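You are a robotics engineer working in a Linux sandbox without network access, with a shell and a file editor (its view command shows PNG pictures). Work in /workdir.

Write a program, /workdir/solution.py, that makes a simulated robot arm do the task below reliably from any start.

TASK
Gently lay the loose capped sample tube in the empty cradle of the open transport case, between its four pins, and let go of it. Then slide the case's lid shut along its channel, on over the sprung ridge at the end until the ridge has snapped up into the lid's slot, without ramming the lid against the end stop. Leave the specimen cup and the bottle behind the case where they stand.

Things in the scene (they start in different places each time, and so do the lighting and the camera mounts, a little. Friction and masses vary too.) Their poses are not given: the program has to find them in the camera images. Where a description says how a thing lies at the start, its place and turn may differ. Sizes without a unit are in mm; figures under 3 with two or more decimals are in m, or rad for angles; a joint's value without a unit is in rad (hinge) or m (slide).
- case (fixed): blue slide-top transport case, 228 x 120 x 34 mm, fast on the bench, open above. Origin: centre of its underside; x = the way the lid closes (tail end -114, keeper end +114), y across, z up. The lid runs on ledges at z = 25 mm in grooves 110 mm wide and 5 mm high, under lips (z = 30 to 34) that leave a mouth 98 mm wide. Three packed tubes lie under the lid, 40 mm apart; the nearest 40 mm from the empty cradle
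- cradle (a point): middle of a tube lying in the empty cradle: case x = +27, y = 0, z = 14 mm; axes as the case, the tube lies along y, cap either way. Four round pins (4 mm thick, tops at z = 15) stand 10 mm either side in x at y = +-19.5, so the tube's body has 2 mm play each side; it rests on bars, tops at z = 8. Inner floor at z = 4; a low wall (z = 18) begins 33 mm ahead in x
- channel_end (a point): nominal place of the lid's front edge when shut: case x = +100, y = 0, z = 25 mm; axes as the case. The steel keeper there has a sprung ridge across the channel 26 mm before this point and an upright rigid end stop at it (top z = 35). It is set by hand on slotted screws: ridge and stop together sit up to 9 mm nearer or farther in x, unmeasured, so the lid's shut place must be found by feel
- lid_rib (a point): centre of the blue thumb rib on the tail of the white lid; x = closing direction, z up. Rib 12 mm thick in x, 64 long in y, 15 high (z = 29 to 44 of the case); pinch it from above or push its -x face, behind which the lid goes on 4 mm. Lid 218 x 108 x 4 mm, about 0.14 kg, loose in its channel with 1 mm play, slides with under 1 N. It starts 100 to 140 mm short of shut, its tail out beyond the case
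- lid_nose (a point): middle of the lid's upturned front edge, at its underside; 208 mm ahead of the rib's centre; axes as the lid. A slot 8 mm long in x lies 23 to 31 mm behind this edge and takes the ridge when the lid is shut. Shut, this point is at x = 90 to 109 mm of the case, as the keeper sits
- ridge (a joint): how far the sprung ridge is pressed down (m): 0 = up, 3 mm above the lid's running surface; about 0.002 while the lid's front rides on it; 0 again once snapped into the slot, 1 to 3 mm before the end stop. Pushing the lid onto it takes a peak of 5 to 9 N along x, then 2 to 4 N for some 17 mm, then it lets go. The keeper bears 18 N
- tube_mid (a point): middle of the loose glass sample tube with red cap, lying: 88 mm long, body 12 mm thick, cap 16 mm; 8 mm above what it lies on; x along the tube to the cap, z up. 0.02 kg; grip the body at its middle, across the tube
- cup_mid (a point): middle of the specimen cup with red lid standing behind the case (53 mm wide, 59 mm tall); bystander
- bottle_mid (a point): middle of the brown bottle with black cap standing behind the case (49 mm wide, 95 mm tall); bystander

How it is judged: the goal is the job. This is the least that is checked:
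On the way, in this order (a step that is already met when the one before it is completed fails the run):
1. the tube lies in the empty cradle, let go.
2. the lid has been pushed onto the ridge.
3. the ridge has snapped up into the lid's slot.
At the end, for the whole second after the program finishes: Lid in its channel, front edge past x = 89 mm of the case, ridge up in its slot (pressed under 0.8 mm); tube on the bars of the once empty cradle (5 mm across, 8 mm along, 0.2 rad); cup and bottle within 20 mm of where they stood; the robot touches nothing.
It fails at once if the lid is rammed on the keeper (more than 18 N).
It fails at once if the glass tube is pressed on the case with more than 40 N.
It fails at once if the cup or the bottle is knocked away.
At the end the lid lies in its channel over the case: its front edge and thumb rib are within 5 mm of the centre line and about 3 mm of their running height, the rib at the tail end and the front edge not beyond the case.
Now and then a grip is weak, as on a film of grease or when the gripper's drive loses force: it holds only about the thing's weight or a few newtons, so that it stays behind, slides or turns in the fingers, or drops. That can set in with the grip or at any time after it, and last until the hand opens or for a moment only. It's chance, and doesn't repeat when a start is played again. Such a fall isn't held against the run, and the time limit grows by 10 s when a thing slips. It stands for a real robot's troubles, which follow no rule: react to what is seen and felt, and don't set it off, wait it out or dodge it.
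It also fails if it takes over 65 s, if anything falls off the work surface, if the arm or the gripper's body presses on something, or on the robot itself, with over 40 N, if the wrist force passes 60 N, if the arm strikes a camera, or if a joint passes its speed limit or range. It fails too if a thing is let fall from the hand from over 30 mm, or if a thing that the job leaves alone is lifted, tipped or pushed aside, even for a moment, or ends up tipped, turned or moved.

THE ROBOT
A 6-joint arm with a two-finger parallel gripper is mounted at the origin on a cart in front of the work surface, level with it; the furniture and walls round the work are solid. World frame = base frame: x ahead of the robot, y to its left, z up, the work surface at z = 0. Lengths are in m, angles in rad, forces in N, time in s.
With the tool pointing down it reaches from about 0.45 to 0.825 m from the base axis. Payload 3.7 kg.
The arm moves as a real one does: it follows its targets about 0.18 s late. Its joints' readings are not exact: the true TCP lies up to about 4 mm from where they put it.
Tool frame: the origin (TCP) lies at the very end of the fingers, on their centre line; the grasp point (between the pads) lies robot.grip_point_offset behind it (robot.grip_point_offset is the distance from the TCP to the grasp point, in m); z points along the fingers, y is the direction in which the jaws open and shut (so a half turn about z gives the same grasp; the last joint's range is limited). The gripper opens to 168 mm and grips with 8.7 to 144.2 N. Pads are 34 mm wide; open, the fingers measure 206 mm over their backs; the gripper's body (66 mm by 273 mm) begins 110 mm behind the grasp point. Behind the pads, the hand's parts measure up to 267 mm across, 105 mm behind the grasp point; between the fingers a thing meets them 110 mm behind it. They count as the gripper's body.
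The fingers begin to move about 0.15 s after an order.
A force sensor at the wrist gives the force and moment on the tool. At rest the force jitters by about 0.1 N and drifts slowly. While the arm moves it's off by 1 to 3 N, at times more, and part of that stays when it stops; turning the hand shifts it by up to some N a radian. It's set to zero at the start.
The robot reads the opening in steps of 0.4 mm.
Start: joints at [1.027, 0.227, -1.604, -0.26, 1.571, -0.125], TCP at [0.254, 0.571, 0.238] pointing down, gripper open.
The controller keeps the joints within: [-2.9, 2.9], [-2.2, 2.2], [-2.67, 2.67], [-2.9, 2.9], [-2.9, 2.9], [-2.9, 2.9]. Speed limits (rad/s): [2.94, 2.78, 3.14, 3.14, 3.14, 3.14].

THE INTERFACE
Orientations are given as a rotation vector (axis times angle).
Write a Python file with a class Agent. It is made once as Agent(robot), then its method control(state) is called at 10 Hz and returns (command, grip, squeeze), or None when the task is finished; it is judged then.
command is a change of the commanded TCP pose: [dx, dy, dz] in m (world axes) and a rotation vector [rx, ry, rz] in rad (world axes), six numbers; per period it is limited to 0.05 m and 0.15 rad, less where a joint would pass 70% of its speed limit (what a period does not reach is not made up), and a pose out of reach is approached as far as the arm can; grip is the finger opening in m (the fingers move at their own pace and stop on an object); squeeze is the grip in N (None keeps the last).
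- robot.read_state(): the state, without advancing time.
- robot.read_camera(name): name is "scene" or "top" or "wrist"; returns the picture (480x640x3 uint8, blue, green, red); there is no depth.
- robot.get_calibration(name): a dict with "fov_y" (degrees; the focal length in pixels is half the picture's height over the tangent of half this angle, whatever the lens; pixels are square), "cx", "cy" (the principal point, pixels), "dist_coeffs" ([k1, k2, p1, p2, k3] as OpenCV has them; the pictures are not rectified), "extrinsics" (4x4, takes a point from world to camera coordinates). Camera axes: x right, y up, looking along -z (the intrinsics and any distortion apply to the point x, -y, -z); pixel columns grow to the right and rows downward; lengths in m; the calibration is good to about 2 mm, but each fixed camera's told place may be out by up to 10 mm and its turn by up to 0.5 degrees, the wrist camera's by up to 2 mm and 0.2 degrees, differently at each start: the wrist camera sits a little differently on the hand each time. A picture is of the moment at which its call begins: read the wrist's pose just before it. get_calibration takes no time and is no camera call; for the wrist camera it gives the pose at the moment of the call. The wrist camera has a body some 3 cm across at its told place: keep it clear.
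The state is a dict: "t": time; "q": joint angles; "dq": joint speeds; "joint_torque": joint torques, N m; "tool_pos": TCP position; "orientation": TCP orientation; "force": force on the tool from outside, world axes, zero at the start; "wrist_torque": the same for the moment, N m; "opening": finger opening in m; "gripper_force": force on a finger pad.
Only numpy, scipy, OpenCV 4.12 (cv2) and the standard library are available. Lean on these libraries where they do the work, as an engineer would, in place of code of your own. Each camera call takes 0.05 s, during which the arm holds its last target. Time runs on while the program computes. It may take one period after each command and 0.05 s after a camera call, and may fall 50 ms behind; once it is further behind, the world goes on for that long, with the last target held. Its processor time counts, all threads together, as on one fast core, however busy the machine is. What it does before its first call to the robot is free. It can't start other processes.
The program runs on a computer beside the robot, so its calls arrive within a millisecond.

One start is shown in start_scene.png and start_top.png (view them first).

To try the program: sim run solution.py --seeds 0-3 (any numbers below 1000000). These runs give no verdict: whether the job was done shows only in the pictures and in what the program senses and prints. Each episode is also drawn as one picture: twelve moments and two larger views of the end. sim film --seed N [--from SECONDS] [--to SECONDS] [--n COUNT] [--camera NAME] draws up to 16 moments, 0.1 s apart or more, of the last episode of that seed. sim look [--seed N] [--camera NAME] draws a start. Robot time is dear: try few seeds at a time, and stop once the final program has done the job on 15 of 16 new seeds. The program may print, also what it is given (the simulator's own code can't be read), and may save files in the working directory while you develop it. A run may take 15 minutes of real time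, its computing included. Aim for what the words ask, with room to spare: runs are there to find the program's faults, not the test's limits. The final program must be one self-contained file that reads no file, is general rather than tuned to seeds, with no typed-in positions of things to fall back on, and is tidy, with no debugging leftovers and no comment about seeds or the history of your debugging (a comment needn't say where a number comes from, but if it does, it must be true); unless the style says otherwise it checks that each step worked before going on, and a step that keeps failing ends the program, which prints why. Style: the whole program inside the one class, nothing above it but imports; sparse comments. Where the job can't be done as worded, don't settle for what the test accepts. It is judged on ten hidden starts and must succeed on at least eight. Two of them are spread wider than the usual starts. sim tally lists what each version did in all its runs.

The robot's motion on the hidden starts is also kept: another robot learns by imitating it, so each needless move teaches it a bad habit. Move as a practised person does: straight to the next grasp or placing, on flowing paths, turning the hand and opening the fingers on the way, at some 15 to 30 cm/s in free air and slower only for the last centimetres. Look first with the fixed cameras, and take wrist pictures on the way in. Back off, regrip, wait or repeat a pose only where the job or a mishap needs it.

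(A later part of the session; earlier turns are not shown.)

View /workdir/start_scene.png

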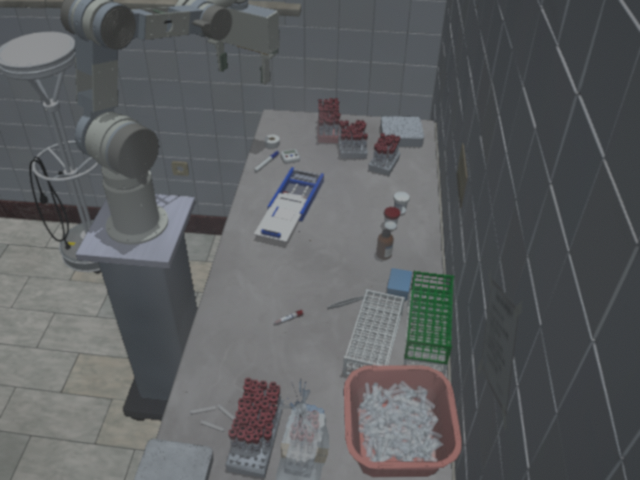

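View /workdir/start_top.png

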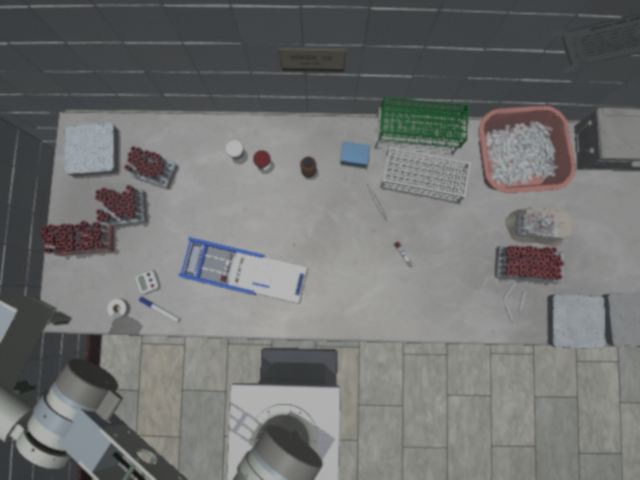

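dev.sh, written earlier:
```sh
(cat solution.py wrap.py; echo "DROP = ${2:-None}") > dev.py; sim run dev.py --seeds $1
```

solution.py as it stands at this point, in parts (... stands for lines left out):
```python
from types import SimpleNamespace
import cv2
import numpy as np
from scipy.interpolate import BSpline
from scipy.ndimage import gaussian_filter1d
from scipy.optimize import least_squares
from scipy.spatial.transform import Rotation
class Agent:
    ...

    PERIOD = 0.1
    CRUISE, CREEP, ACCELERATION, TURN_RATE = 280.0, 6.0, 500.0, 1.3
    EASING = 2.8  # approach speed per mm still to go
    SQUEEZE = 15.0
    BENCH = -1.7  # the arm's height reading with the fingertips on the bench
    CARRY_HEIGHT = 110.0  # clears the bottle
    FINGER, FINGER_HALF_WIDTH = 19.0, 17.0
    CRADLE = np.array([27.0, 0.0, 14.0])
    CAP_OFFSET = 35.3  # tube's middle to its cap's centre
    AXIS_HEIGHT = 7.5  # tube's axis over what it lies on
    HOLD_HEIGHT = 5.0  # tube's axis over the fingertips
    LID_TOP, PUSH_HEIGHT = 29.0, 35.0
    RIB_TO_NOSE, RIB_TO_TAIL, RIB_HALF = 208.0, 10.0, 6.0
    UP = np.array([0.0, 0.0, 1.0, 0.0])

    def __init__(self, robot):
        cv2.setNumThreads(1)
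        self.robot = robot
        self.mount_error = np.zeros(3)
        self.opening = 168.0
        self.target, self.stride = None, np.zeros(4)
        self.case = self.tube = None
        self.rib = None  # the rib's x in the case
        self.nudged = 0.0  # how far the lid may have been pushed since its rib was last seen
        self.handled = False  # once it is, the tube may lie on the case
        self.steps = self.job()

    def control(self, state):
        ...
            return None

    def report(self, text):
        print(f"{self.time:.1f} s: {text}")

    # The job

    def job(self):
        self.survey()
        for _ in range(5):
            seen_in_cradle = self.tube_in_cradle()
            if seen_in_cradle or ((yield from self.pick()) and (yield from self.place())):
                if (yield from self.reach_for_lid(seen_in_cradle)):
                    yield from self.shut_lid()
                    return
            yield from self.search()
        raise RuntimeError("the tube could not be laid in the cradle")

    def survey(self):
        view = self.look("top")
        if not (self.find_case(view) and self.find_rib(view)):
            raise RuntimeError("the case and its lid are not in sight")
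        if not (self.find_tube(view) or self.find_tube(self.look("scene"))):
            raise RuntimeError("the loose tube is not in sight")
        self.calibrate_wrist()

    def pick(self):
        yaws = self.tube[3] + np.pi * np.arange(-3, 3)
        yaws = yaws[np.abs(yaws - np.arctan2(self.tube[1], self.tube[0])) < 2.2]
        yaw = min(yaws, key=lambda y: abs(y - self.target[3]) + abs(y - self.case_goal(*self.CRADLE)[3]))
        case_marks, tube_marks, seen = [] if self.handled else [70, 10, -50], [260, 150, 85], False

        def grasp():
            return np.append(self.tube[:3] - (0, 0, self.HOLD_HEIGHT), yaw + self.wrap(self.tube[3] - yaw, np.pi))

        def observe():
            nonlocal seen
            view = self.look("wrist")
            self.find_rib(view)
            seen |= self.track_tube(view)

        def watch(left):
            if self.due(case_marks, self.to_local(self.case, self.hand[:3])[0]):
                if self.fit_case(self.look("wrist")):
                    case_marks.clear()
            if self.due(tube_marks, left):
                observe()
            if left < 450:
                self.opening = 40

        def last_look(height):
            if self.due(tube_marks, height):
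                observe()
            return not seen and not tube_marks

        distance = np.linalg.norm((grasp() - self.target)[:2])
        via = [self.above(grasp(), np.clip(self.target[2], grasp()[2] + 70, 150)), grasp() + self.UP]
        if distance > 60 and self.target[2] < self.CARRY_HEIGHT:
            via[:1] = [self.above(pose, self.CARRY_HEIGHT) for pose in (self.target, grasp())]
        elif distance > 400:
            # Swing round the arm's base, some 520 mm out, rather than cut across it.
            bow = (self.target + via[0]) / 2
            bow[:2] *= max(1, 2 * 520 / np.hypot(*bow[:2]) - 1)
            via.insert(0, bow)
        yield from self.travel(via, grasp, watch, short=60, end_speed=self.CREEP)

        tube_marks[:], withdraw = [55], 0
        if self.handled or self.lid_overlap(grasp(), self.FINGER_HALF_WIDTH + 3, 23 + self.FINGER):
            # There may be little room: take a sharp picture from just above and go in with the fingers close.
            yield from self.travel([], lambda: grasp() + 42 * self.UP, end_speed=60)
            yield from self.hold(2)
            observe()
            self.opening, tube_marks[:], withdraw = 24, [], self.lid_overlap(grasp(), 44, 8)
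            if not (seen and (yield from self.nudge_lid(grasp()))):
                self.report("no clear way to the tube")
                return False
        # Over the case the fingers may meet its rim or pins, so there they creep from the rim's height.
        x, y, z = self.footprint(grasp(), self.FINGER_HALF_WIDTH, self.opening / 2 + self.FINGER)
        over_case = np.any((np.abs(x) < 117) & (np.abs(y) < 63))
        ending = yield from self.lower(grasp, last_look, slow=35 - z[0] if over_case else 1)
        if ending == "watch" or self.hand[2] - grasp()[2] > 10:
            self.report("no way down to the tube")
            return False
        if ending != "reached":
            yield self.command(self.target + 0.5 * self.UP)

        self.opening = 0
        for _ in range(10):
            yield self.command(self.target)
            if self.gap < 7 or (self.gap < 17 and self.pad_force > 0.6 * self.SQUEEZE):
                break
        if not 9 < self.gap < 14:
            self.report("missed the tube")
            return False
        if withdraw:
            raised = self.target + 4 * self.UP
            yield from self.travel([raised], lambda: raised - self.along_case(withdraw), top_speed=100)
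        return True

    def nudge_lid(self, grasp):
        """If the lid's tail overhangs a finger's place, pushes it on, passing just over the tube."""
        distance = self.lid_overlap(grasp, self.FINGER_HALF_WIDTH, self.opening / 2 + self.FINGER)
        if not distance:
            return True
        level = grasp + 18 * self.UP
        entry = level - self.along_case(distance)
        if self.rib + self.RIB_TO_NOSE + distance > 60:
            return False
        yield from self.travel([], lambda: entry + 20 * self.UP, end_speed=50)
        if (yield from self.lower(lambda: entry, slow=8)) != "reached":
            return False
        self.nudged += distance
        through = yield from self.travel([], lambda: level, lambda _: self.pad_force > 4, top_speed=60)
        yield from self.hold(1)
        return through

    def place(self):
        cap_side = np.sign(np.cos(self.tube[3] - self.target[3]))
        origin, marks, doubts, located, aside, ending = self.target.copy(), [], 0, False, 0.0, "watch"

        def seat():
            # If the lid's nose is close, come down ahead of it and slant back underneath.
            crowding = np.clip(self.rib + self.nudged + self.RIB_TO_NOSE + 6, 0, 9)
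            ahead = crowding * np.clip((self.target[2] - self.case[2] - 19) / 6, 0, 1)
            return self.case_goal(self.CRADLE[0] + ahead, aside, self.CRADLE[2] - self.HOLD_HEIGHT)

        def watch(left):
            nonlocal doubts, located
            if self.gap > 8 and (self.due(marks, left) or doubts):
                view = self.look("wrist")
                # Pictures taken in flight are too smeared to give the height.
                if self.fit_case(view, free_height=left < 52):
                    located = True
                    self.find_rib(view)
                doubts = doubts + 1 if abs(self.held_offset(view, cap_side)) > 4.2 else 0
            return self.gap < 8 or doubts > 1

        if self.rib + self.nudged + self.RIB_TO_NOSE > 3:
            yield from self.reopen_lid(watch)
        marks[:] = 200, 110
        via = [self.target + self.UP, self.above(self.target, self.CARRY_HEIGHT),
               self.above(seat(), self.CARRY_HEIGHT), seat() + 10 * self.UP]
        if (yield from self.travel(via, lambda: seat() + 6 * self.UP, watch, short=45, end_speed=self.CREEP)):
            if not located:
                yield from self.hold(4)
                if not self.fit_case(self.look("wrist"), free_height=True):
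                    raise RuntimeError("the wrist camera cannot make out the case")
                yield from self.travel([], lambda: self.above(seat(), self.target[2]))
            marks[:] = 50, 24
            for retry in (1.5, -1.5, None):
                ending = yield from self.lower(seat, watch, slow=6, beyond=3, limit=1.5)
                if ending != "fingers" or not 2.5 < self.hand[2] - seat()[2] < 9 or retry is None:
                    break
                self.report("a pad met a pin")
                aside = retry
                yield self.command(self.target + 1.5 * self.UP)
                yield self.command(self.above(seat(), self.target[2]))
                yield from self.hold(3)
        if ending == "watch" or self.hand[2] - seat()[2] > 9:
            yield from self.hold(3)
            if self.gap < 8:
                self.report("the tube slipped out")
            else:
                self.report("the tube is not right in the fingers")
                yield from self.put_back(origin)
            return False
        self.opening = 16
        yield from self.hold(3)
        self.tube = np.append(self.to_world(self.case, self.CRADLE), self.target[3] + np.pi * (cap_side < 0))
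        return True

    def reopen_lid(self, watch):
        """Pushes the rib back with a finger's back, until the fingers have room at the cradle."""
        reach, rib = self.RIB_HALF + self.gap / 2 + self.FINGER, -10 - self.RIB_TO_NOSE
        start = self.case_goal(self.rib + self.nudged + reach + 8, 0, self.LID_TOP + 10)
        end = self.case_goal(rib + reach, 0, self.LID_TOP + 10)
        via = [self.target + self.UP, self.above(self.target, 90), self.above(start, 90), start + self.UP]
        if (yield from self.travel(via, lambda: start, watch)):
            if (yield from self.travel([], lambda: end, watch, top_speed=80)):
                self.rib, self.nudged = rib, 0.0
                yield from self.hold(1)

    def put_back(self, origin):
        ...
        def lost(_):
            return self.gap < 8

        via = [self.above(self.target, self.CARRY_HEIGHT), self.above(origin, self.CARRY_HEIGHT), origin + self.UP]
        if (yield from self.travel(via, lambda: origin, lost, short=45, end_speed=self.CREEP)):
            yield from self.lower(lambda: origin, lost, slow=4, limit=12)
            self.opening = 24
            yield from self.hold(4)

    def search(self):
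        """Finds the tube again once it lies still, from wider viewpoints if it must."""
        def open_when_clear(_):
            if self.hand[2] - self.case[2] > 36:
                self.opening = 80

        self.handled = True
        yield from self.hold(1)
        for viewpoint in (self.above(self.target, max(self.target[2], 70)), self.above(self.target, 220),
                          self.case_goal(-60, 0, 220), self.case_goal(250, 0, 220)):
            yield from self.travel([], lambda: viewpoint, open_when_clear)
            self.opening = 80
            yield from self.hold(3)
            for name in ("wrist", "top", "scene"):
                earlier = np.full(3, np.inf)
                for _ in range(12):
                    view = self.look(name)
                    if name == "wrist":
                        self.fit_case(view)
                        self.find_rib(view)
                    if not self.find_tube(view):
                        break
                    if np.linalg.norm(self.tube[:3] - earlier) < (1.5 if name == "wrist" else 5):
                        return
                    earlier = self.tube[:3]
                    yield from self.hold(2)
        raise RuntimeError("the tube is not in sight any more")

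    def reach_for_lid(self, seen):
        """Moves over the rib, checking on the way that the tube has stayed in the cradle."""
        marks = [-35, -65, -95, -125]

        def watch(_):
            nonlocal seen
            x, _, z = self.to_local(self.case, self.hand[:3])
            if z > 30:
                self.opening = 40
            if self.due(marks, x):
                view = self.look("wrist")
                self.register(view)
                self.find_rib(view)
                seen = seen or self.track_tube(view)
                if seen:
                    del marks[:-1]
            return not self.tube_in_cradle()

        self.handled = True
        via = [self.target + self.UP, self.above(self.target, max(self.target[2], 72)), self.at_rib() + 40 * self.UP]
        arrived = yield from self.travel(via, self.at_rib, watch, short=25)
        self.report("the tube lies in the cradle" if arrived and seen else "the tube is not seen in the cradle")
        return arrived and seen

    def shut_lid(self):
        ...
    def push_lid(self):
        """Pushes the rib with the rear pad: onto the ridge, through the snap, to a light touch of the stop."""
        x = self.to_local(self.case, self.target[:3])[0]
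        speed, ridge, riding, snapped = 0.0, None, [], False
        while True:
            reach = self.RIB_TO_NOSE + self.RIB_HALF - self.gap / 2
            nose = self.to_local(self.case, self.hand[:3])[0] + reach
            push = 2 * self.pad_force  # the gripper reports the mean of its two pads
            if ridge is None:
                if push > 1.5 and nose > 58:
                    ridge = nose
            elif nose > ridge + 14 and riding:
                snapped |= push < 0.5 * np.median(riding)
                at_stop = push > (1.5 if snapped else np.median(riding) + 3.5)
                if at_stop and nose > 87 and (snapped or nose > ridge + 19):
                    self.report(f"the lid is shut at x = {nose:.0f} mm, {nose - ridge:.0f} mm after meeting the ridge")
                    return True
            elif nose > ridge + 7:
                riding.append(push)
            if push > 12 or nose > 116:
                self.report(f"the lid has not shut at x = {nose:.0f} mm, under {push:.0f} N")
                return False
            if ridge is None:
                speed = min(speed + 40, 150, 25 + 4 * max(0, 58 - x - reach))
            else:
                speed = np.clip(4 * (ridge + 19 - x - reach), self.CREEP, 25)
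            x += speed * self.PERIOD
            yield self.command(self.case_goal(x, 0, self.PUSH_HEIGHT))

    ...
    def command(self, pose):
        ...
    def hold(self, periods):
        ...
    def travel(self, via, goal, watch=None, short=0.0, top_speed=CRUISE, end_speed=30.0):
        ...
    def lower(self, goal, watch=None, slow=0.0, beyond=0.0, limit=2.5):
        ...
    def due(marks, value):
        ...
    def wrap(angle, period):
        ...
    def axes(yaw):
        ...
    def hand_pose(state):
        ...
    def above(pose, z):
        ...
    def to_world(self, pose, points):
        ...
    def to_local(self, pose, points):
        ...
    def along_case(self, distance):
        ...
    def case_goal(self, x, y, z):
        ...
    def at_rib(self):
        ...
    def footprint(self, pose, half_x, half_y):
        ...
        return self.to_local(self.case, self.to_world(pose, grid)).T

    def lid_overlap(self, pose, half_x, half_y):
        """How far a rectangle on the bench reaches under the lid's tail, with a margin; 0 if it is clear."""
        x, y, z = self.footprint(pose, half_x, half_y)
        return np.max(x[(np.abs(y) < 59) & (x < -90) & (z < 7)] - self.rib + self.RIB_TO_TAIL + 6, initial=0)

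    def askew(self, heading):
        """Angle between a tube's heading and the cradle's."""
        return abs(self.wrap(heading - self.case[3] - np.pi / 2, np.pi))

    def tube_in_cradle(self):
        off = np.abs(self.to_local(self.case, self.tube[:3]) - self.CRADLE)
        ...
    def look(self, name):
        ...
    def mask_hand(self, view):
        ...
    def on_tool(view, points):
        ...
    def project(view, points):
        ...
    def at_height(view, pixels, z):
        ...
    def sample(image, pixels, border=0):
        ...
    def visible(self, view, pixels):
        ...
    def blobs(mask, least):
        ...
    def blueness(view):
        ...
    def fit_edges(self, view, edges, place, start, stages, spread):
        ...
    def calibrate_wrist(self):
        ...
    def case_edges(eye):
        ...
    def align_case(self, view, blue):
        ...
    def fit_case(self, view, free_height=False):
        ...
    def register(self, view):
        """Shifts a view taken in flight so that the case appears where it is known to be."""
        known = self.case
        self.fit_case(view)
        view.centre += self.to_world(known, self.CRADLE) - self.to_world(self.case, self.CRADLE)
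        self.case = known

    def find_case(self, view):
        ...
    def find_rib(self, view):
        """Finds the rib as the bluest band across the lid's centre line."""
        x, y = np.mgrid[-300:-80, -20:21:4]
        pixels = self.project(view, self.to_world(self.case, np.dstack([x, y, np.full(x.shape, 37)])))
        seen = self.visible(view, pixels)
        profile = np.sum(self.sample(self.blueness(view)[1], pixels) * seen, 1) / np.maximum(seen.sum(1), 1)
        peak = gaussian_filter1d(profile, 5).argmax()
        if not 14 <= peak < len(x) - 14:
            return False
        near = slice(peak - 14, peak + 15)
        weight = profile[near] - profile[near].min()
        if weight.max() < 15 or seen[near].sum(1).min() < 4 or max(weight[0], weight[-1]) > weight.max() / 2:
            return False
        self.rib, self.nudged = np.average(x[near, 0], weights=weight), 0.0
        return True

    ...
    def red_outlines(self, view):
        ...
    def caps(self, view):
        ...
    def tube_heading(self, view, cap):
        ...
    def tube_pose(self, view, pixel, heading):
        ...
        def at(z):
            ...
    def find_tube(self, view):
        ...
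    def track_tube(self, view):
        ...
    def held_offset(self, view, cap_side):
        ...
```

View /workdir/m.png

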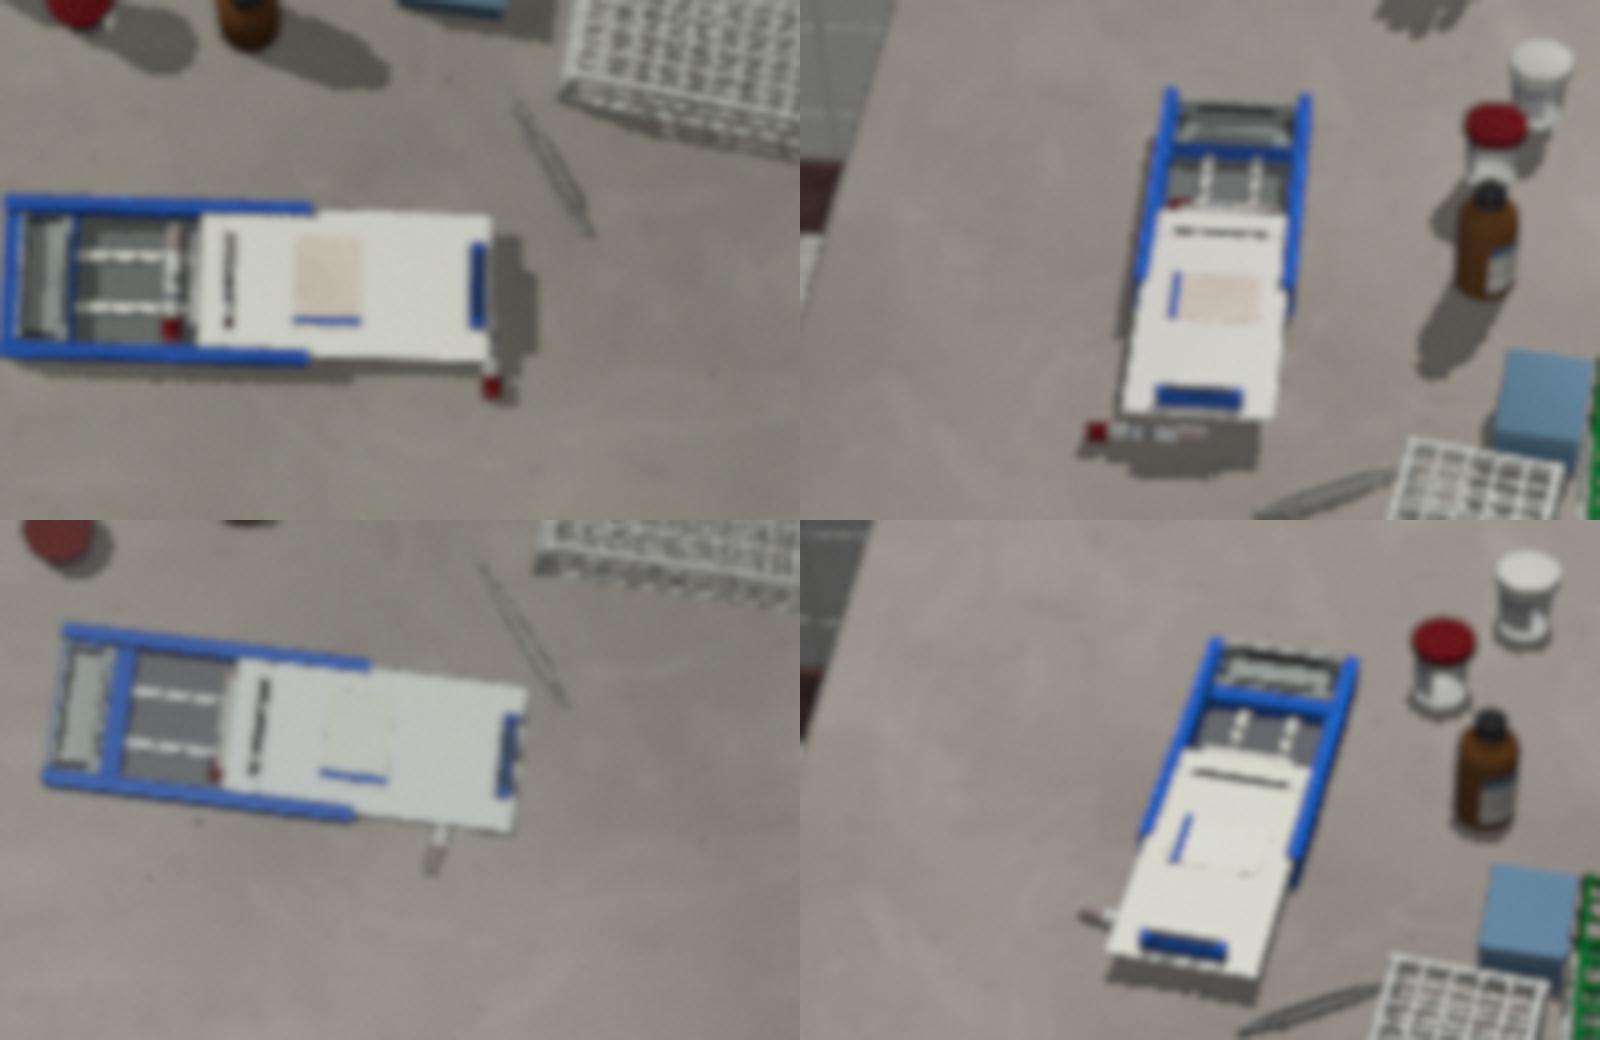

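```bash
cd /workdir; cp solution.py old2.py; python3 - <<'E'
s=open('solution.py').read()
def rep(a,b,n=1):
    global s
    assert s.count(a)==n,(a,s.count(a)); s=s.replace(a,b)
rep("        self.nudged = 0.0  # how far the lid may have been pushed since its rib was last seen\n","")
rep("    FINGER, FINGER_HALF_WIDTH = 19.0, 17.0\n","    FINGER, FINGER_HALF_WIDTH = 19.0, 17.0\n    WIDE, NARROW = 40.0, 24.0  # openings\n")
rep("    RIB_TO_NOSE, RIB_TO_TAIL, RIB_HALF = 208.0, 10.0, 6.0\n","    RIB_TO_NOSE, RIB_TO_TAIL, RIB_HALF = 208.0, 10.0, 6.0\n    FREE_RUN = 58.0  # up to this x the lid's nose is short of the ridge, however the keeper is set\n")
a=s.index("    def job(self):"); b=s.index("    def place(self):")
s=s[:a]+'''    def job(self):
        self.survey()
        for _ in range(6):
            if self.tube_covered() and self.rib + self.RIB_TO_NOSE < self.FREE_RUN - 8:
                yield from self.uncover()
            elif self.tube is None:
                raise RuntimeError("the loose tube is not in sight")
            elif self.grip_offset() is None:
                raise RuntimeError("there is no room for the fingers beside the tube")
            else:
                seen_in_cradle = self.tube_in_cradle()
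                if seen_in_cradle or ((yield from self.pick()) and (yield from self.place())):
                    if (yield from self.reach_for_lid(seen_in_cradle)):
                        yield from self.shut_lid()
                        return
            yield from self.search()
        raise RuntimeError("the tube could not be laid in the cradle")

    def survey(self):
        view = self.look("top")
        if not (self.find_case(view) and self.find_rib(view)):
            raise RuntimeError("the case and its lid are not in sight")
        if not self.find_tube(view):
            self.find_tube(self.look("scene"))
        self.calibrate_wrist()

    def approach(self, goal, observe, **ending):
        """Comes down on goal() from above, with a look at the case in passing and at the goal on the way in."""
        def watch(left):
            if self.due(case_marks, self.to_local(self.case, self.hand[:3])[0]) and self.fit_case(self.look("wrist")):
                case_marks.clear()
            if self.due(goal_marks, left):
                observe()
            if left < 450:
                self.opening = self.WIDE

        distance = np.linalg.norm((goal() - self.target)[:2])
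        case_marks, goal_marks = [70, 10, -50] if distance > 400 else [], [260, 150, 85]
        via = [self.above(goal(), np.clip(self.target[2], goal()[2] + 70, 150)), goal() + self.UP]
        if distance > 60 and self.target[2] < self.CARRY_HEIGHT:
            via[:1] = [self.above(pose, self.CARRY_HEIGHT) for pose in (self.target, goal())]
        elif distance > 400:
            # Swing round the arm's base, some 520 mm out, rather than cut across it.
            bow = (self.target + via[0]) / 2
            bow[:2] *= max(1, 2 * 520 / np.hypot(*bow[:2]) - 1)
            via.insert(0, bow)
        yield from self.travel(via, goal, watch, **ending)

    def uncover(self):
        """Slides the lid on, short of the ridge, off a tube that lies under its overhanging tail."""
        def observe():
            view = self.look("wrist")
            self.register(view)
            self.find_rib(view)

        self.report("the tube is not clear of the lid's tail")
        yield from self.approach(self.at_rib, observe, short=3)
        rib = self.FREE_RUN - self.RIB_TO_NOSE
        end = self.case_goal(rib + self.WIDE / 2 - self.RIB_HALF, 0, self.PUSH_HEIGHT)
        if not (yield from self.travel([], lambda: end, lambda _: self.pad_force > 3, top_speed=120)):
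            yield self.command(self.hand)
            raise RuntimeError("the lid does not slide freely")
        self.rib = rib
        yield from self.travel([end - self.along_case(10)], lambda: self.above(end - self.along_case(30), 80))

    def pick(self):
        yaws = self.tube[3] + np.pi * np.arange(-3, 3)
        yaws = yaws[np.abs(yaws - np.arctan2(self.tube[1], self.tube[0])) < 2.2]
        yaw = min(yaws, key=lambda y: abs(y - self.target[3]) + abs(y - self.case_goal(*self.CRADLE)[3]))
        marks, seen, offset = [55], False, 0

        def grasp():
            return np.append(self.grip_pose(offset)[:3], yaw + self.wrap(self.tube[3] - yaw, np.pi))

        def observe():
            nonlocal seen
            view = self.look("wrist")
            self.find_rib(view)
            seen |= self.track_tube(view)

        def last_look(height):
            if self.due(marks, height):
                observe()
            return not seen and not marks

        yield from self.approach(grasp, observe, short=60, end_speed=self.CREEP)
        if self.handled or self.blocked(grasp(), self.WIDE + 6):
            # There may be little room: take a sharp picture from just above and go in with the fingers close.
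            yield from self.travel([], lambda: grasp() + 42 * self.UP, end_speed=60)
            yield from self.hold(2)
            observe()
            self.opening, marks, offset = self.NARROW, [], self.grip_offset()
            if not seen or offset is None:
                self.report("no clear way to the tube")
                return False
            yield from self.travel([], lambda: grasp() + 42 * self.UP, short=2)
        # On the case the fingers may meet its rim or pins, so there they creep from the rim's height.
        height = grasp()[2] - self.case[2]
        ending = yield from self.lower(grasp, last_look, slow=35 - height if height > 7 else 1)
        if ending == "watch" or self.hand[2] - grasp()[2] > 10:
            self.report("no way down to the tube")
            return False
        if ending != "reached":
            yield self.command(self.target + 0.5 * self.UP)

        self.opening = 0
        for _ in range(10):
            yield self.command(self.target)
            if self.gap < 7 or (self.gap < 18 and self.pad_force > 0.6 * self.SQUEEZE):
                break
        if offset:
            self.report("drawing the tube clear by its free end")
            clear = np.append(self.grip_pose(offset + 25 * np.sign(offset))[:2], self.target[2:])
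            clear += np.append(grasp()[:2] - self.tube[:2], (0.5, 0)) / 2
            yield from self.travel([], lambda: clear, top_speed=80)
            yield from self.let_go(self.NARROW)
            return False
        self.handled = True
        if not 9 < self.gap < 14:
            self.report("missed the tube")
            return False
        under_lid = self.lid_overlap(grasp(), 44, 8)
        if under_lid:
            raised = self.target + 4 * self.UP
            yield from self.travel([raised], lambda: raised - self.along_case(under_lid), top_speed=100)
        return True

    def let_go(self, opening):
        self.opening = opening
        yield from self.hold(3)

'''+s[b:]
rep('''            clear = np.append(self.grip_pose(offset + 25 * np.sign(offset))[:2], self.target[2:])
            clear += np.append(grasp()[:2] - self.tube[:2], (0.5, 0)) / 2
''','''            clear = self.target + 0.5 * self.UP + self.grip_pose(offset + 20 * np.sign(offset)) - self.grip_pose(0)
''')
rep("self.rib + self.nudged + ","self.rib + ",3)
rep("                self.rib, self.nudged = rib, 0.0\n","                self.rib = rib\n")
rep("self.rib, self.nudged = np.average(x[near, 0], weights=weight), 0.0","self.rib = np.average(x[near, 0], weights=weight)")
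rep('''        self.opening = 16
        yield from self.hold(3)
''','''        yield from self.let_go(16)
''')
rep('''            self.opening = 24
            yield from self.hold(4)
''','''            yield from self.let_go(self.NARROW)
''')
rep('''        self.handled = True
        yield from self.hold(1)
''','''        yield from self.hold(1)
''')
rep('''        raise RuntimeError("the tube is not in sight any more")
''','''        self.tube = None
''')
rep("        self.handled = True\n        via = [self.target + self.UP, self.above(self.target, max","        via = [self.target + self.UP, self.above(self.target, max")
rep("            if z > 30:\n                self.opening = 40\n","            if z > 30:\n                self.opening = self.WIDE\n")
rep("if push > 1.5 and nose > 58:","if push > 1.5 and nose > self.FREE_RUN:")
rep("max(0, 58 - x - reach)","max(0, self.FREE_RUN - x - reach)")
rep('''    def askew(self, heading):''','''    def grip_pose(self, offset):
        return np.append(self.to_world(self.tube, (offset, 0, -self.HOLD_HEIGHT)), self.tube[3])

    def blocked(self, pose, opening):
        """Whether the lid's tail or the case is in the way of fingers coming down to the bench at pose."""
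        size = self.FINGER_HALF_WIDTH, opening / 2 + self.FINGER
        x, y, z = self.footprint(pose, *size)
        return self.lid_overlap(pose, *size) > 0 or np.any((np.abs(x) < 118) & (np.abs(y) < 64) & (z < 7))

    def grip_offset(self):
        """The place nearest the tube's middle where the fingers have room, or None."""
        offsets = (0, 14, -14, 22, -22, 30, -30, 36, -36)
        return next((offset for offset in offsets if not self.blocked(self.grip_pose(offset), self.NARROW)), None)

    def tube_covered(self):
        if self.tube is None or self.lid_overlap(self.grip_pose(0), 0, 0) > 0:
            return True
        return self.grip_offset() is None and self.lid_overlap(self.grip_pose(0), 44, 40) > 0

    def askew(self, heading):''')
open('solution.py','w').write(s)
E
awk 'length>120' solution.py; bash dev.sh 110,122,32,65
```

```text
seed 110: ran (24.65 s)
  peaks (forces smoothed over 0.04 s; joint_speed as a share of its limit): {'wrist_N': 7.83, 'joint_speed': 0.19}
  printed:
    0.0 s: the tube is not clear of the lid's tail
    19.4 s: the tube lies in the cradle
    22.6 s: the lid is shut at x = 95 mm, 22 mm after meeting the ridge
    REC 0700
seed 122: ran (31.05 s)
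  peaks (forces smoothed over 0.04 s; joint_speed as a share of its limit): {'wrist_N': 7.91, 'joint_speed': 0.24}
  printed:
    0.0 s: the tube is not clear of the lid's tail
    10.8 s: drawing the tube clear by its free end
    25.2 s: the tube lies in the cradle
    29.1 s: the lid is shut at x = 106 mm, 23 mm after meeting the ridge
    REC 8964
seed 32: ran (23.9 s)
  peaks (forces smoothed over 0.04 s; joint_speed as a share of its limit): {'wrist_N': 11.21, 'joint_speed': 0.57}
  printed:
    6.8 s: drawing the tube clear by its free end
    18.2 s: the tube lies in the cradle
    21.9 s: the lid is shut at x = 104 mm, 22 mm after meeting the ridge
    REC 7562
seed 65: ran (19.6 s)
  peaks (forces smoothed over 0.04 s; joint_speed as a share of its limit): {'wrist_N': 7.05, 'joint_speed': 0.54}
  printed:
    13.5 s: the tube lies in the cradle
    17.6 s: the lid is shut at x = 108 mm, 23 mm after meeting the ridge
    REC 8510
seed 32 drawn, picture: /workdir/pics/film_37_32.png
seed 65 drawn, picture: /workdir/pics/film_37_65.png
seed 110 drawn, picture: /workdir/pics/film_37_110.png
seed 122 drawn, picture: /workdir/pics/film_37_122.png
4 run
```

```bash
cd /workdir; sim film --seed 122 --from 3.5 --to 26 --n 16 --camera wrist; sim tally | tail -12
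```

```bash
cd /workdir; sed -n 55,330p solution.py
```

```text
picture: /workdir/pics/part_3_122.png
version 10, dev.py: 1 runs, on seeds 6; peak wrist force 10 N, highest fall 57 mm, largest shift of a thing to be left alone 0 mm
version 11, dev.py: 1 runs, on seeds 7; peak wrist force 9 N, highest fall 59 mm, largest shift of a thing to be left alone 0 mm
version 12, dev.py: 1 runs, on seeds 9; peak wrist force 26 N, highest fall 67 mm, largest shift of a thing to be left alone 0 mm
version 13, dev.py: 1 runs, on seeds 10; peak wrist force 7 N, highest fall 25 mm, largest shift of a thing to be left alone 0 mm
version 14, dev.py: 2 runs, on seeds 2,32; peak wrist force 67 N, highest fall 0 mm, largest shift of a thing to be left alone 0 mm
version 15, dev.py: 1 runs, on seeds 12; peak wrist force 9 N, highest fall 0 mm, largest shift of a thing to be left alone 0 mm
version 16, dev.py: 1 runs, on seeds 13; peak wrist force 13 N, highest fall 0 mm, largest shift of a thing to be left alone 0 mm
version 17, dev.py: 1 runs, on seeds 32; peak wrist force 62 N, highest fall 0 mm, largest shift of a thing to be left alone 0 mm
version 18, dev.py: 2 runs, on seeds 18,32; peak wrist force 9 N, highest fall 0 mm, largest shift of a thing to be left alone 0 mm
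version 19, solution.py: 6 runs, on seeds 1000-1005; peak wrist force 12 N, highest fall 0 mm, largest shift of a thing to be left alone 0 mm
version 20, dev.py: 4 runs, on seeds 32,65,110,122; peak wrist force 11 N, highest fall 0 mm, largest shift of a thing to be left alone 0 mm
The program as it stands hasn't run.
```

```text
            return next(self.steps, None)
        except RuntimeError as reason:
            self.report(f"stopped, {reason}")
            return None

    def report(self, text):
        print(f"{self.time:.1f} s: {text}")

    # The job

    def job(self):
        self.survey()
        for _ in range(6):
            if self.tube_covered() and self.rib + self.RIB_TO_NOSE < self.FREE_RUN - 8:
                yield from self.uncover()
            elif self.tube is None:
                raise RuntimeError("the loose tube is not in sight")
            elif self.grip_offset() is None:
                raise RuntimeError("there is no room for the fingers beside the tube")
            else:
                seen_in_cradle = self.tube_in_cradle()
                if seen_in_cradle or ((yield from self.pick()) and (yield from self.place())):
                    if (yield from self.reach_for_lid(seen_in_cradle)):
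                        yield from self.shut_lid()
                        return
            yield from self.search()
        raise RuntimeError("the tube could not be laid in the cradle")

    def survey(self):
        view = self.look("top")
        if not (self.find_case(view) and self.find_rib(view)):
            raise RuntimeError("the case and its lid are not in sight")
        if not self.find_tube(view):
            self.find_tube(self.look("scene"))
        self.calibrate_wrist()

    def approach(self, goal, observe, **ending):
        """Comes down on goal() from above, with a look at the case in passing and at the goal on the way in."""
        def watch(left):
            if self.due(case_marks, self.to_local(self.case, self.hand[:3])[0]) and self.fit_case(self.look("wrist")):
                case_marks.clear()
            if self.due(goal_marks, left):
                observe()
            if left < 450:
                self.opening = self.WIDE

        distance = np.linalg.norm((goal() - self.target)[:2])
        case_marks, goal_marks = [70, 10, -50] if distance > 400 else [], [260, 150, 85]
        via = [self.above(goal(), np.clip(self.target[2], goal()[2] + 70, 150)), goal() + self.UP]
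        if distance > 60 and self.target[2] < self.CARRY_HEIGHT:
            via[:1] = [self.above(pose, self.CARRY_HEIGHT) for pose in (self.target, goal())]
        elif distance > 400:
            # Swing round the arm's base, some 520 mm out, rather than cut across it.
            bow = (self.target + via[0]) / 2
            bow[:2] *= max(1, 2 * 520 / np.hypot(*bow[:2]) - 1)
            via.insert(0, bow)
        yield from self.travel(via, goal, watch, **ending)

    def uncover(self):
        """Slides the lid on, short of the ridge, off a tube that lies under its overhanging tail."""
        def observe():
            view = self.look("wrist")
            self.register(view)
            self.find_rib(view)

        self.report("the tube is not clear of the lid's tail")
        yield from self.approach(self.at_rib, observe, short=3)
        rib = self.FREE_RUN - self.RIB_TO_NOSE
        end = self.case_goal(rib + self.WIDE / 2 - self.RIB_HALF, 0, self.PUSH_HEIGHT)
        if not (yield from self.travel([], lambda: end, lambda _: self.pad_force > 3, top_speed=120)):
            yield self.command(self.hand)
            raise RuntimeError("the lid does not slide freely")
        self.rib = rib
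        yield from self.travel([end - self.along_case(10)], lambda: self.above(end - self.along_case(30), 80))

    def pick(self):
        yaws = self.tube[3] + np.pi * np.arange(-3, 3)
        yaws = yaws[np.abs(yaws - np.arctan2(self.tube[1], self.tube[0])) < 2.2]
        yaw = min(yaws, key=lambda y: abs(y - self.target[3]) + abs(y - self.case_goal(*self.CRADLE)[3]))
        marks, seen, offset = [55], False, 0

        def grasp():
            return np.append(self.grip_pose(offset)[:3], yaw + self.wrap(self.tube[3] - yaw, np.pi))

        def observe():
            nonlocal seen
            view = self.look("wrist")
            self.find_rib(view)
            seen |= self.track_tube(view)

        def last_look(height):
            if self.due(marks, height):
                observe()
            return not seen and not marks

        yield from self.approach(grasp, observe, short=60, end_speed=self.CREEP)
        if self.handled or self.blocked(grasp(), self.WIDE + 6):
            # There may be little room: take a sharp picture from just above and go in with the fingers close.
            yield from self.travel([], lambda: grasp() + 42 * self.UP, end_speed=60)
            yield from self.hold(2)
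            observe()
            self.opening, marks, offset = self.NARROW, [], self.grip_offset()
            if not seen or offset is None:
                self.report("no clear way to the tube")
                return False
            yield from self.travel([], lambda: grasp() + 42 * self.UP, short=2)
        # On the case the fingers may meet its rim or pins, so there they creep from the rim's height.
        height = grasp()[2] - self.case[2]
        ending = yield from self.lower(grasp, last_look, slow=35 - height if height > 7 else 1)
        if ending == "watch" or self.hand[2] - grasp()[2] > 10:
            self.report("no way down to the tube")
            return False
        if ending != "reached":
            yield self.command(self.target + 0.5 * self.UP)

        self.opening = 0
        for _ in range(10):
            yield self.command(self.target)
            if self.gap < 7 or (self.gap < 18 and self.pad_force > 0.6 * self.SQUEEZE):
                break
        if offset:
            self.report("drawing the tube clear by its free end")
            clear = self.target + 0.5 * self.UP + self.grip_pose(offset + 20 * np.sign(offset)) - self.grip_pose(0)
            yield from self.travel([], lambda: clear, top_speed=80)
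            yield from self.let_go(self.NARROW)
            return False
        self.handled = True
        if not 9 < self.gap < 14:
            self.report("missed the tube")
            return False
        under_lid = self.lid_overlap(grasp(), 44, 8)
        if under_lid:
            raised = self.target + 4 * self.UP
            yield from self.travel([raised], lambda: raised - self.along_case(under_lid), top_speed=100)
        return True

    def let_go(self, opening):
        self.opening = opening
        yield from self.hold(3)

    def place(self):
        cap_side = np.sign(np.cos(self.tube[3] - self.target[3]))
        origin, marks, doubts, located, aside, ending = self.target.copy(), [], 0, False, 0.0, "watch"

        def seat():
            # If the lid's nose is close, come down ahead of it and slant back underneath.
            crowding = np.clip(self.rib + self.RIB_TO_NOSE + 6, 0, 9)
            ahead = crowding * np.clip((self.target[2] - self.case[2] - 19) / 6, 0, 1)
            return self.case_goal(self.CRADLE[0] + ahead, aside, self.CRADLE[2] - self.HOLD_HEIGHT)

        def watch(left):
            nonlocal doubts, located
            if self.gap > 8 and (self.due(marks, left) or doubts):
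                view = self.look("wrist")
                # Pictures taken in flight are too smeared to give the height.
                if self.fit_case(view, free_height=left < 52):
                    located = True
                    self.find_rib(view)
                doubts = doubts + 1 if abs(self.held_offset(view, cap_side)) > 4.2 else 0
            return self.gap < 8 or doubts > 1

        if self.rib + self.RIB_TO_NOSE > 3:
            yield from self.reopen_lid(watch)
        marks[:] = 200, 110
        via = [self.target + self.UP, self.above(self.target, self.CARRY_HEIGHT),
               self.above(seat(), self.CARRY_HEIGHT), seat() + 10 * self.UP]
        if (yield from self.travel(via, lambda: seat() + 6 * self.UP, watch, short=45, end_speed=self.CREEP)):
            if not located:
                yield from self.hold(4)
                if not self.fit_case(self.look("wrist"), free_height=True):
                    raise RuntimeError("the wrist camera cannot make out the case")
                yield from self.travel([], lambda: self.above(seat(), self.target[2]))
            marks[:] = 50, 24
            for retry in (1.5, -1.5, None):
                ending = yield from self.lower(seat, watch, slow=6, beyond=3, limit=1.5)
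                if ending != "fingers" or not 2.5 < self.hand[2] - seat()[2] < 9 or retry is None:
                    break
                self.report("a pad met a pin")
                aside = retry
                yield self.command(self.target + 1.5 * self.UP)
                yield self.command(self.above(seat(), self.target[2]))
                yield from self.hold(3)
        if ending == "watch" or self.hand[2] - seat()[2] > 9:
            yield from self.hold(3)
            if self.gap < 8:
                self.report("the tube slipped out")
            else:
                self.report("the tube is not right in the fingers")
                yield from self.put_back(origin)
            return False
        yield from self.let_go(16)
        self.tube = np.append(self.to_world(self.case, self.CRADLE), self.target[3] + np.pi * (cap_side < 0))
        return True

    def reopen_lid(self, watch):
        """Pushes the rib back with a finger's back, until the fingers have room at the cradle."""
        reach, rib = self.RIB_HALF + self.gap / 2 + self.FINGER, -10 - self.RIB_TO_NOSE
        start = self.case_goal(self.rib + reach + 8, 0, self.LID_TOP + 10)
        end = self.case_goal(rib + reach, 0, self.LID_TOP + 10)
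        via = [self.target + self.UP, self.above(self.target, 90), self.above(start, 90), start + self.UP]
        if (yield from self.travel(via, lambda: start, watch)):
            if (yield from self.travel([], lambda: end, watch, top_speed=80)):
                self.rib = rib
                yield from self.hold(1)

    def put_back(self, origin):
        """Lays a tube that has moved in the fingers down where it was picked up."""
        def lost(_):
            return self.gap < 8

        via = [self.above(self.target, self.CARRY_HEIGHT), self.above(origin, self.CARRY_HEIGHT), origin + self.UP]
        if (yield from self.travel(via, lambda: origin, lost, short=45, end_speed=self.CREEP)):
            yield from self.lower(lambda: origin, lost, slow=4, limit=12)
            yield from self.let_go(self.NARROW)

    def search(self):
        """Finds the tube again once it lies still, from wider viewpoints if it must."""
        def open_when_clear(_):
            if self.hand[2] - self.case[2] > 36:
                self.opening = 80

        yield from self.hold(1)
        for viewpoint in (self.above(self.target, max(self.target[2], 70)), self.above(self.target, 220),
                          self.case_goal(-60, 0, 220), self.case_goal(250, 0, 220)):
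            yield from self.travel([], lambda: viewpoint, open_when_clear)
            self.opening = 80
            yield from self.hold(3)
            for name in ("wrist", "top", "scene"):
                earlier = np.full(3, np.inf)
                for _ in range(12):
                    view = self.look(name)
                    if name == "wrist":
                        self.fit_case(view)
                        self.find_rib(view)
                    if not self.find_tube(view):
                        break
                    if np.linalg.norm(self.tube[:3] - earlier) < (1.5 if name == "wrist" else 5):
                        return
                    earlier = self.tube[:3]
                    yield from self.hold(2)
        self.tube = None

    def reach_for_lid(self, seen):
        """Moves over the rib, checking on the way that the tube has stayed in the cradle."""
        marks = [-35, -65, -95, -125]

        def watch(_):
            nonlocal seen
            x, _, z = self.to_local(self.case, self.hand[:3])
            if z > 30:
                self.opening = self.WIDE
            if self.due(marks, x):
                view = self.look("wrist")
                self.register(view)
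                self.find_rib(view)
                seen = seen or self.track_tube(view)
                if seen:
                    del marks[:-1]
            return not self.tube_in_cradle()

        via = [self.target + self.UP, self.above(self.target, max(self.target[2], 72)), self.at_rib() + 40 * self.UP]
        arrived = yield from self.travel(via, self.at_rib, watch, short=25)
        self.report("the tube lies in the cradle" if arrived and seen else "the tube is not seen in the cradle")
        return arrived and seen

    def shut_lid(self):
        for _ in range(3):
            shut = False
            if (yield from self.travel([], self.at_rib, lambda _: self.pad_force > 3, short=3)):
                shut = yield from self.push_lid()
            back = self.target - self.along_case(7)
            yield from self.travel([back], lambda: back + 45 * self.UP, end_speed=60)
            if shut:
                return
            yield from self.hold(3)
            if not self.find_rib(self.look("wrist")):
```

View /workdir/pics/part_3_122.png

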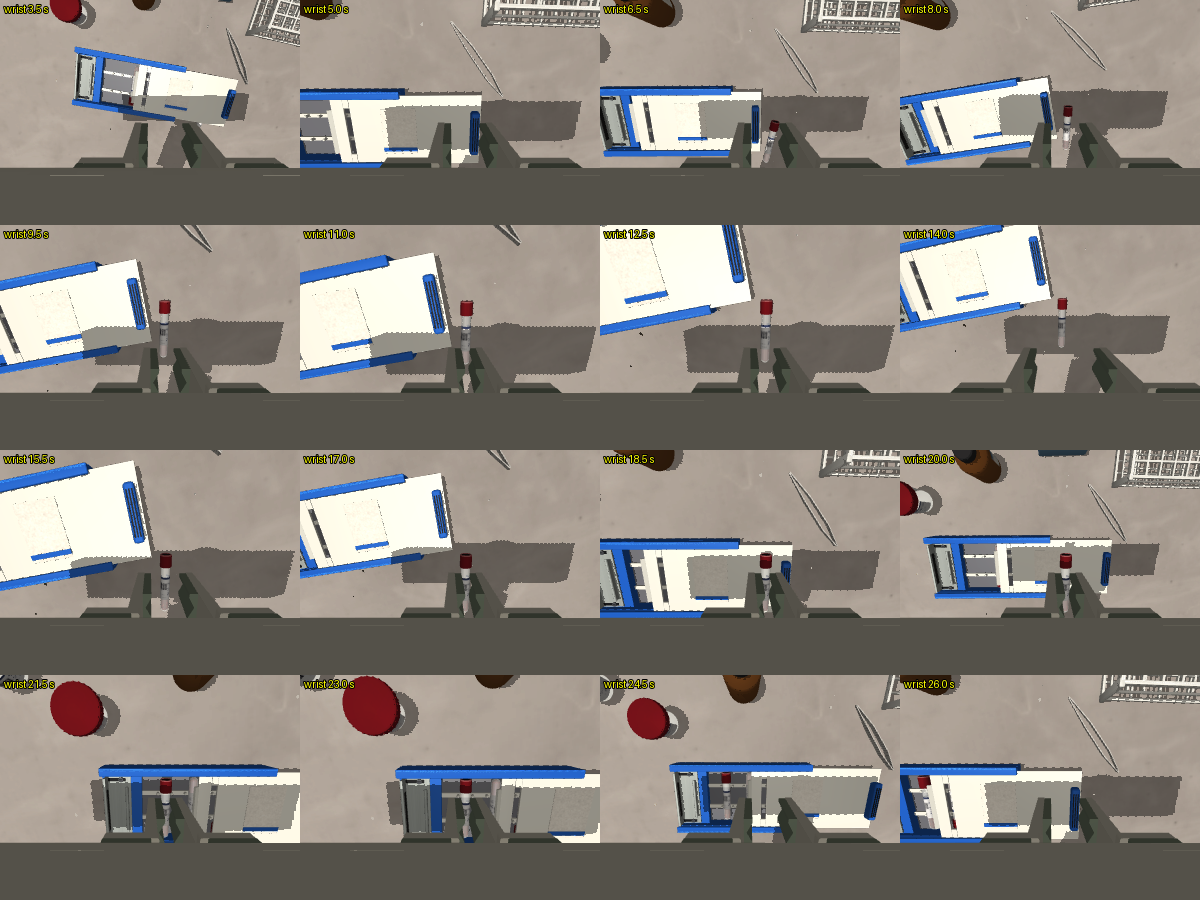

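```bash
cd /workdir; python3 - <<'E'
s=open('solution.py').read()
def rep(a,b,n=1):
    global s
    assert s.count(a)==n,(a,s.count(a)); s=s.replace(a,b)
rep('''            view = self.look("wrist")
            self.register(view)
            self.find_rib(view)

        self.report("the tube is not clear''','''            view = self.look("wrist")
            self.fit_case(view)
            self.find_rib(view)

        self.report("the tube is not clear''')
rep('''                        self.find_rib(view)
                    if not self.find_tube(view):
''','''                        self.find_rib(view)
                    else:
                        self.register(view)
                    if not self.find_tube(view):
''')
rep('''            self.find_tube(self.look("scene"))
''','''            view = self.look("scene")
            self.register(view)
            self.find_tube(view)
''')
rep("Shifts a view taken in flight so that","Shifts a view, if the case can be made out in it, so that")
rep("so that the case appears where it is known to be.","so that the case appears at its known place.")
open('solution.py','w').write(s)
E
python3 - <<'E'
import os; os.chdir('/workdir')
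exec(open('an5.py').read().split("r=Rb()")[0])
r=Rb(); r.st=d['st']; a=Agent(r); r.im,r.c=d['top']; v=a.look('top'); a.find_case(v); a.find_rib(v); a.find_tube(v); print(a.tube)
r.im,r.c=d['scene']; v=a.look('scene'); a.find_tube(v); print(a.tube); c=v.centre.copy(); a.register(v); a.find_tube(v); print(a.tube,v.centre-c)
E
awk 'length>120' solution.py; python3 -m pyflakes solution.py 2>&1 | head; sim run solution.py --seeds 2000-2007
```

```text
[ 555.6 -393.4    5.8    1.2]
[ 546.2 -370.7    5.8    1.2]
[ 555.5 -408.4    5.8    1.2] [  9.3 -37.8   0. ]
seed 2000: ran (19.65 s)
  peaks (forces smoothed over 0.04 s; joint_speed as a share of its limit): {'wrist_N': 9.86, 'joint_speed': 0.19}
  printed:
    13.8 s: the tube lies in the cradle
    17.6 s: the lid is shut at x = 102 mm, 23 mm after meeting the ridge
seed 2001: ran (18.85 s)
  peaks (forces smoothed over 0.04 s; joint_speed as a share of its limit): {'wrist_N': 9.72, 'joint_speed': 0.21}
  printed:
    13.1 s: the tube lies in the cradle
    16.9 s: the lid is shut at x = 99 mm, 23 mm after meeting the ridge
seed 2002: ran (19.25 s)
  peaks (forces smoothed over 0.04 s; joint_speed as a share of its limit): {'wrist_N': 12.27, 'joint_speed': 0.47}
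  printed:
    13.4 s: the tube lies in the cradle
    17.2 s: the lid is shut at x = 103 mm, 23 mm after meeting the ridge
seed 2003: ran (19.35 s)
  peaks (forces smoothed over 0.04 s; joint_speed as a share of its limit): {'wrist_N': 10.38, 'joint_speed': 0.22}
  printed:
    13.3 s: the tube lies in the cradle
    17.4 s: the lid is shut at x = 108 mm, 22 mm after meeting the ridge
seed 2004: ran (19.35 s)
  peaks (forces smoothed over 0.04 s; joint_speed as a share of its limit): {'wrist_N': 9.5, 'joint_speed': 0.21}
  printed:
    13.7 s: the tube lies in the cradle
    17.4 s: the lid is shut at x = 100 mm, 22 mm after meeting the ridge
seed 2005: ran (18.25 s)
  peaks (forces smoothed over 0.04 s; joint_speed as a share of its limit): {'wrist_N': 8.38, 'joint_speed': 0.48}
  printed:
    12.8 s: the tube lies in the cradle
    16.2 s: the lid is shut at x = 91 mm, 22 mm after meeting the ridge
seed 2006: ran (18.75 s)
  peaks (forces smoothed over 0.04 s; joint_speed as a share of its limit): {'wrist_N': 7.91, 'joint_speed': 0.18}
  printed:
    13.2 s: the tube lies in the cradle
    16.8 s: the lid is shut at x = 96 mm, 23 mm after meeting the ridge
seed 2007: ran (19.05 s)
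  peaks (forces smoothed over 0.04 s; joint_speed as a share of its limit): {'wrist_N': 10.59, 'joint_speed': 0.22}
  printed:
    13.6 s: the tube lies in the cradle
    17.1 s: the lid is shut at x = 96 mm, 23 mm after meeting the ridge
seed 2000 drawn, picture: /workdir/pics/film_45_2000.png
seed 2001 drawn, picture: /workdir/pics/film_45_2001.png
seed 2002 drawn, picture: /workdir/pics/film_45_2002.png
seed 2003 drawn, picture: /workdir/pics/film_45_2003.png
seed 2004 drawn, picture: /workdir/pics/film_45_2004.png
seed 2005 drawn, picture: /workdir/pics/film_45_2005.png
seed 2006 drawn, picture: /workdir/pics/film_45_2006.png
seed 2007 drawn, picture: /workdir/pics/film_45_2007.png
8 run
```

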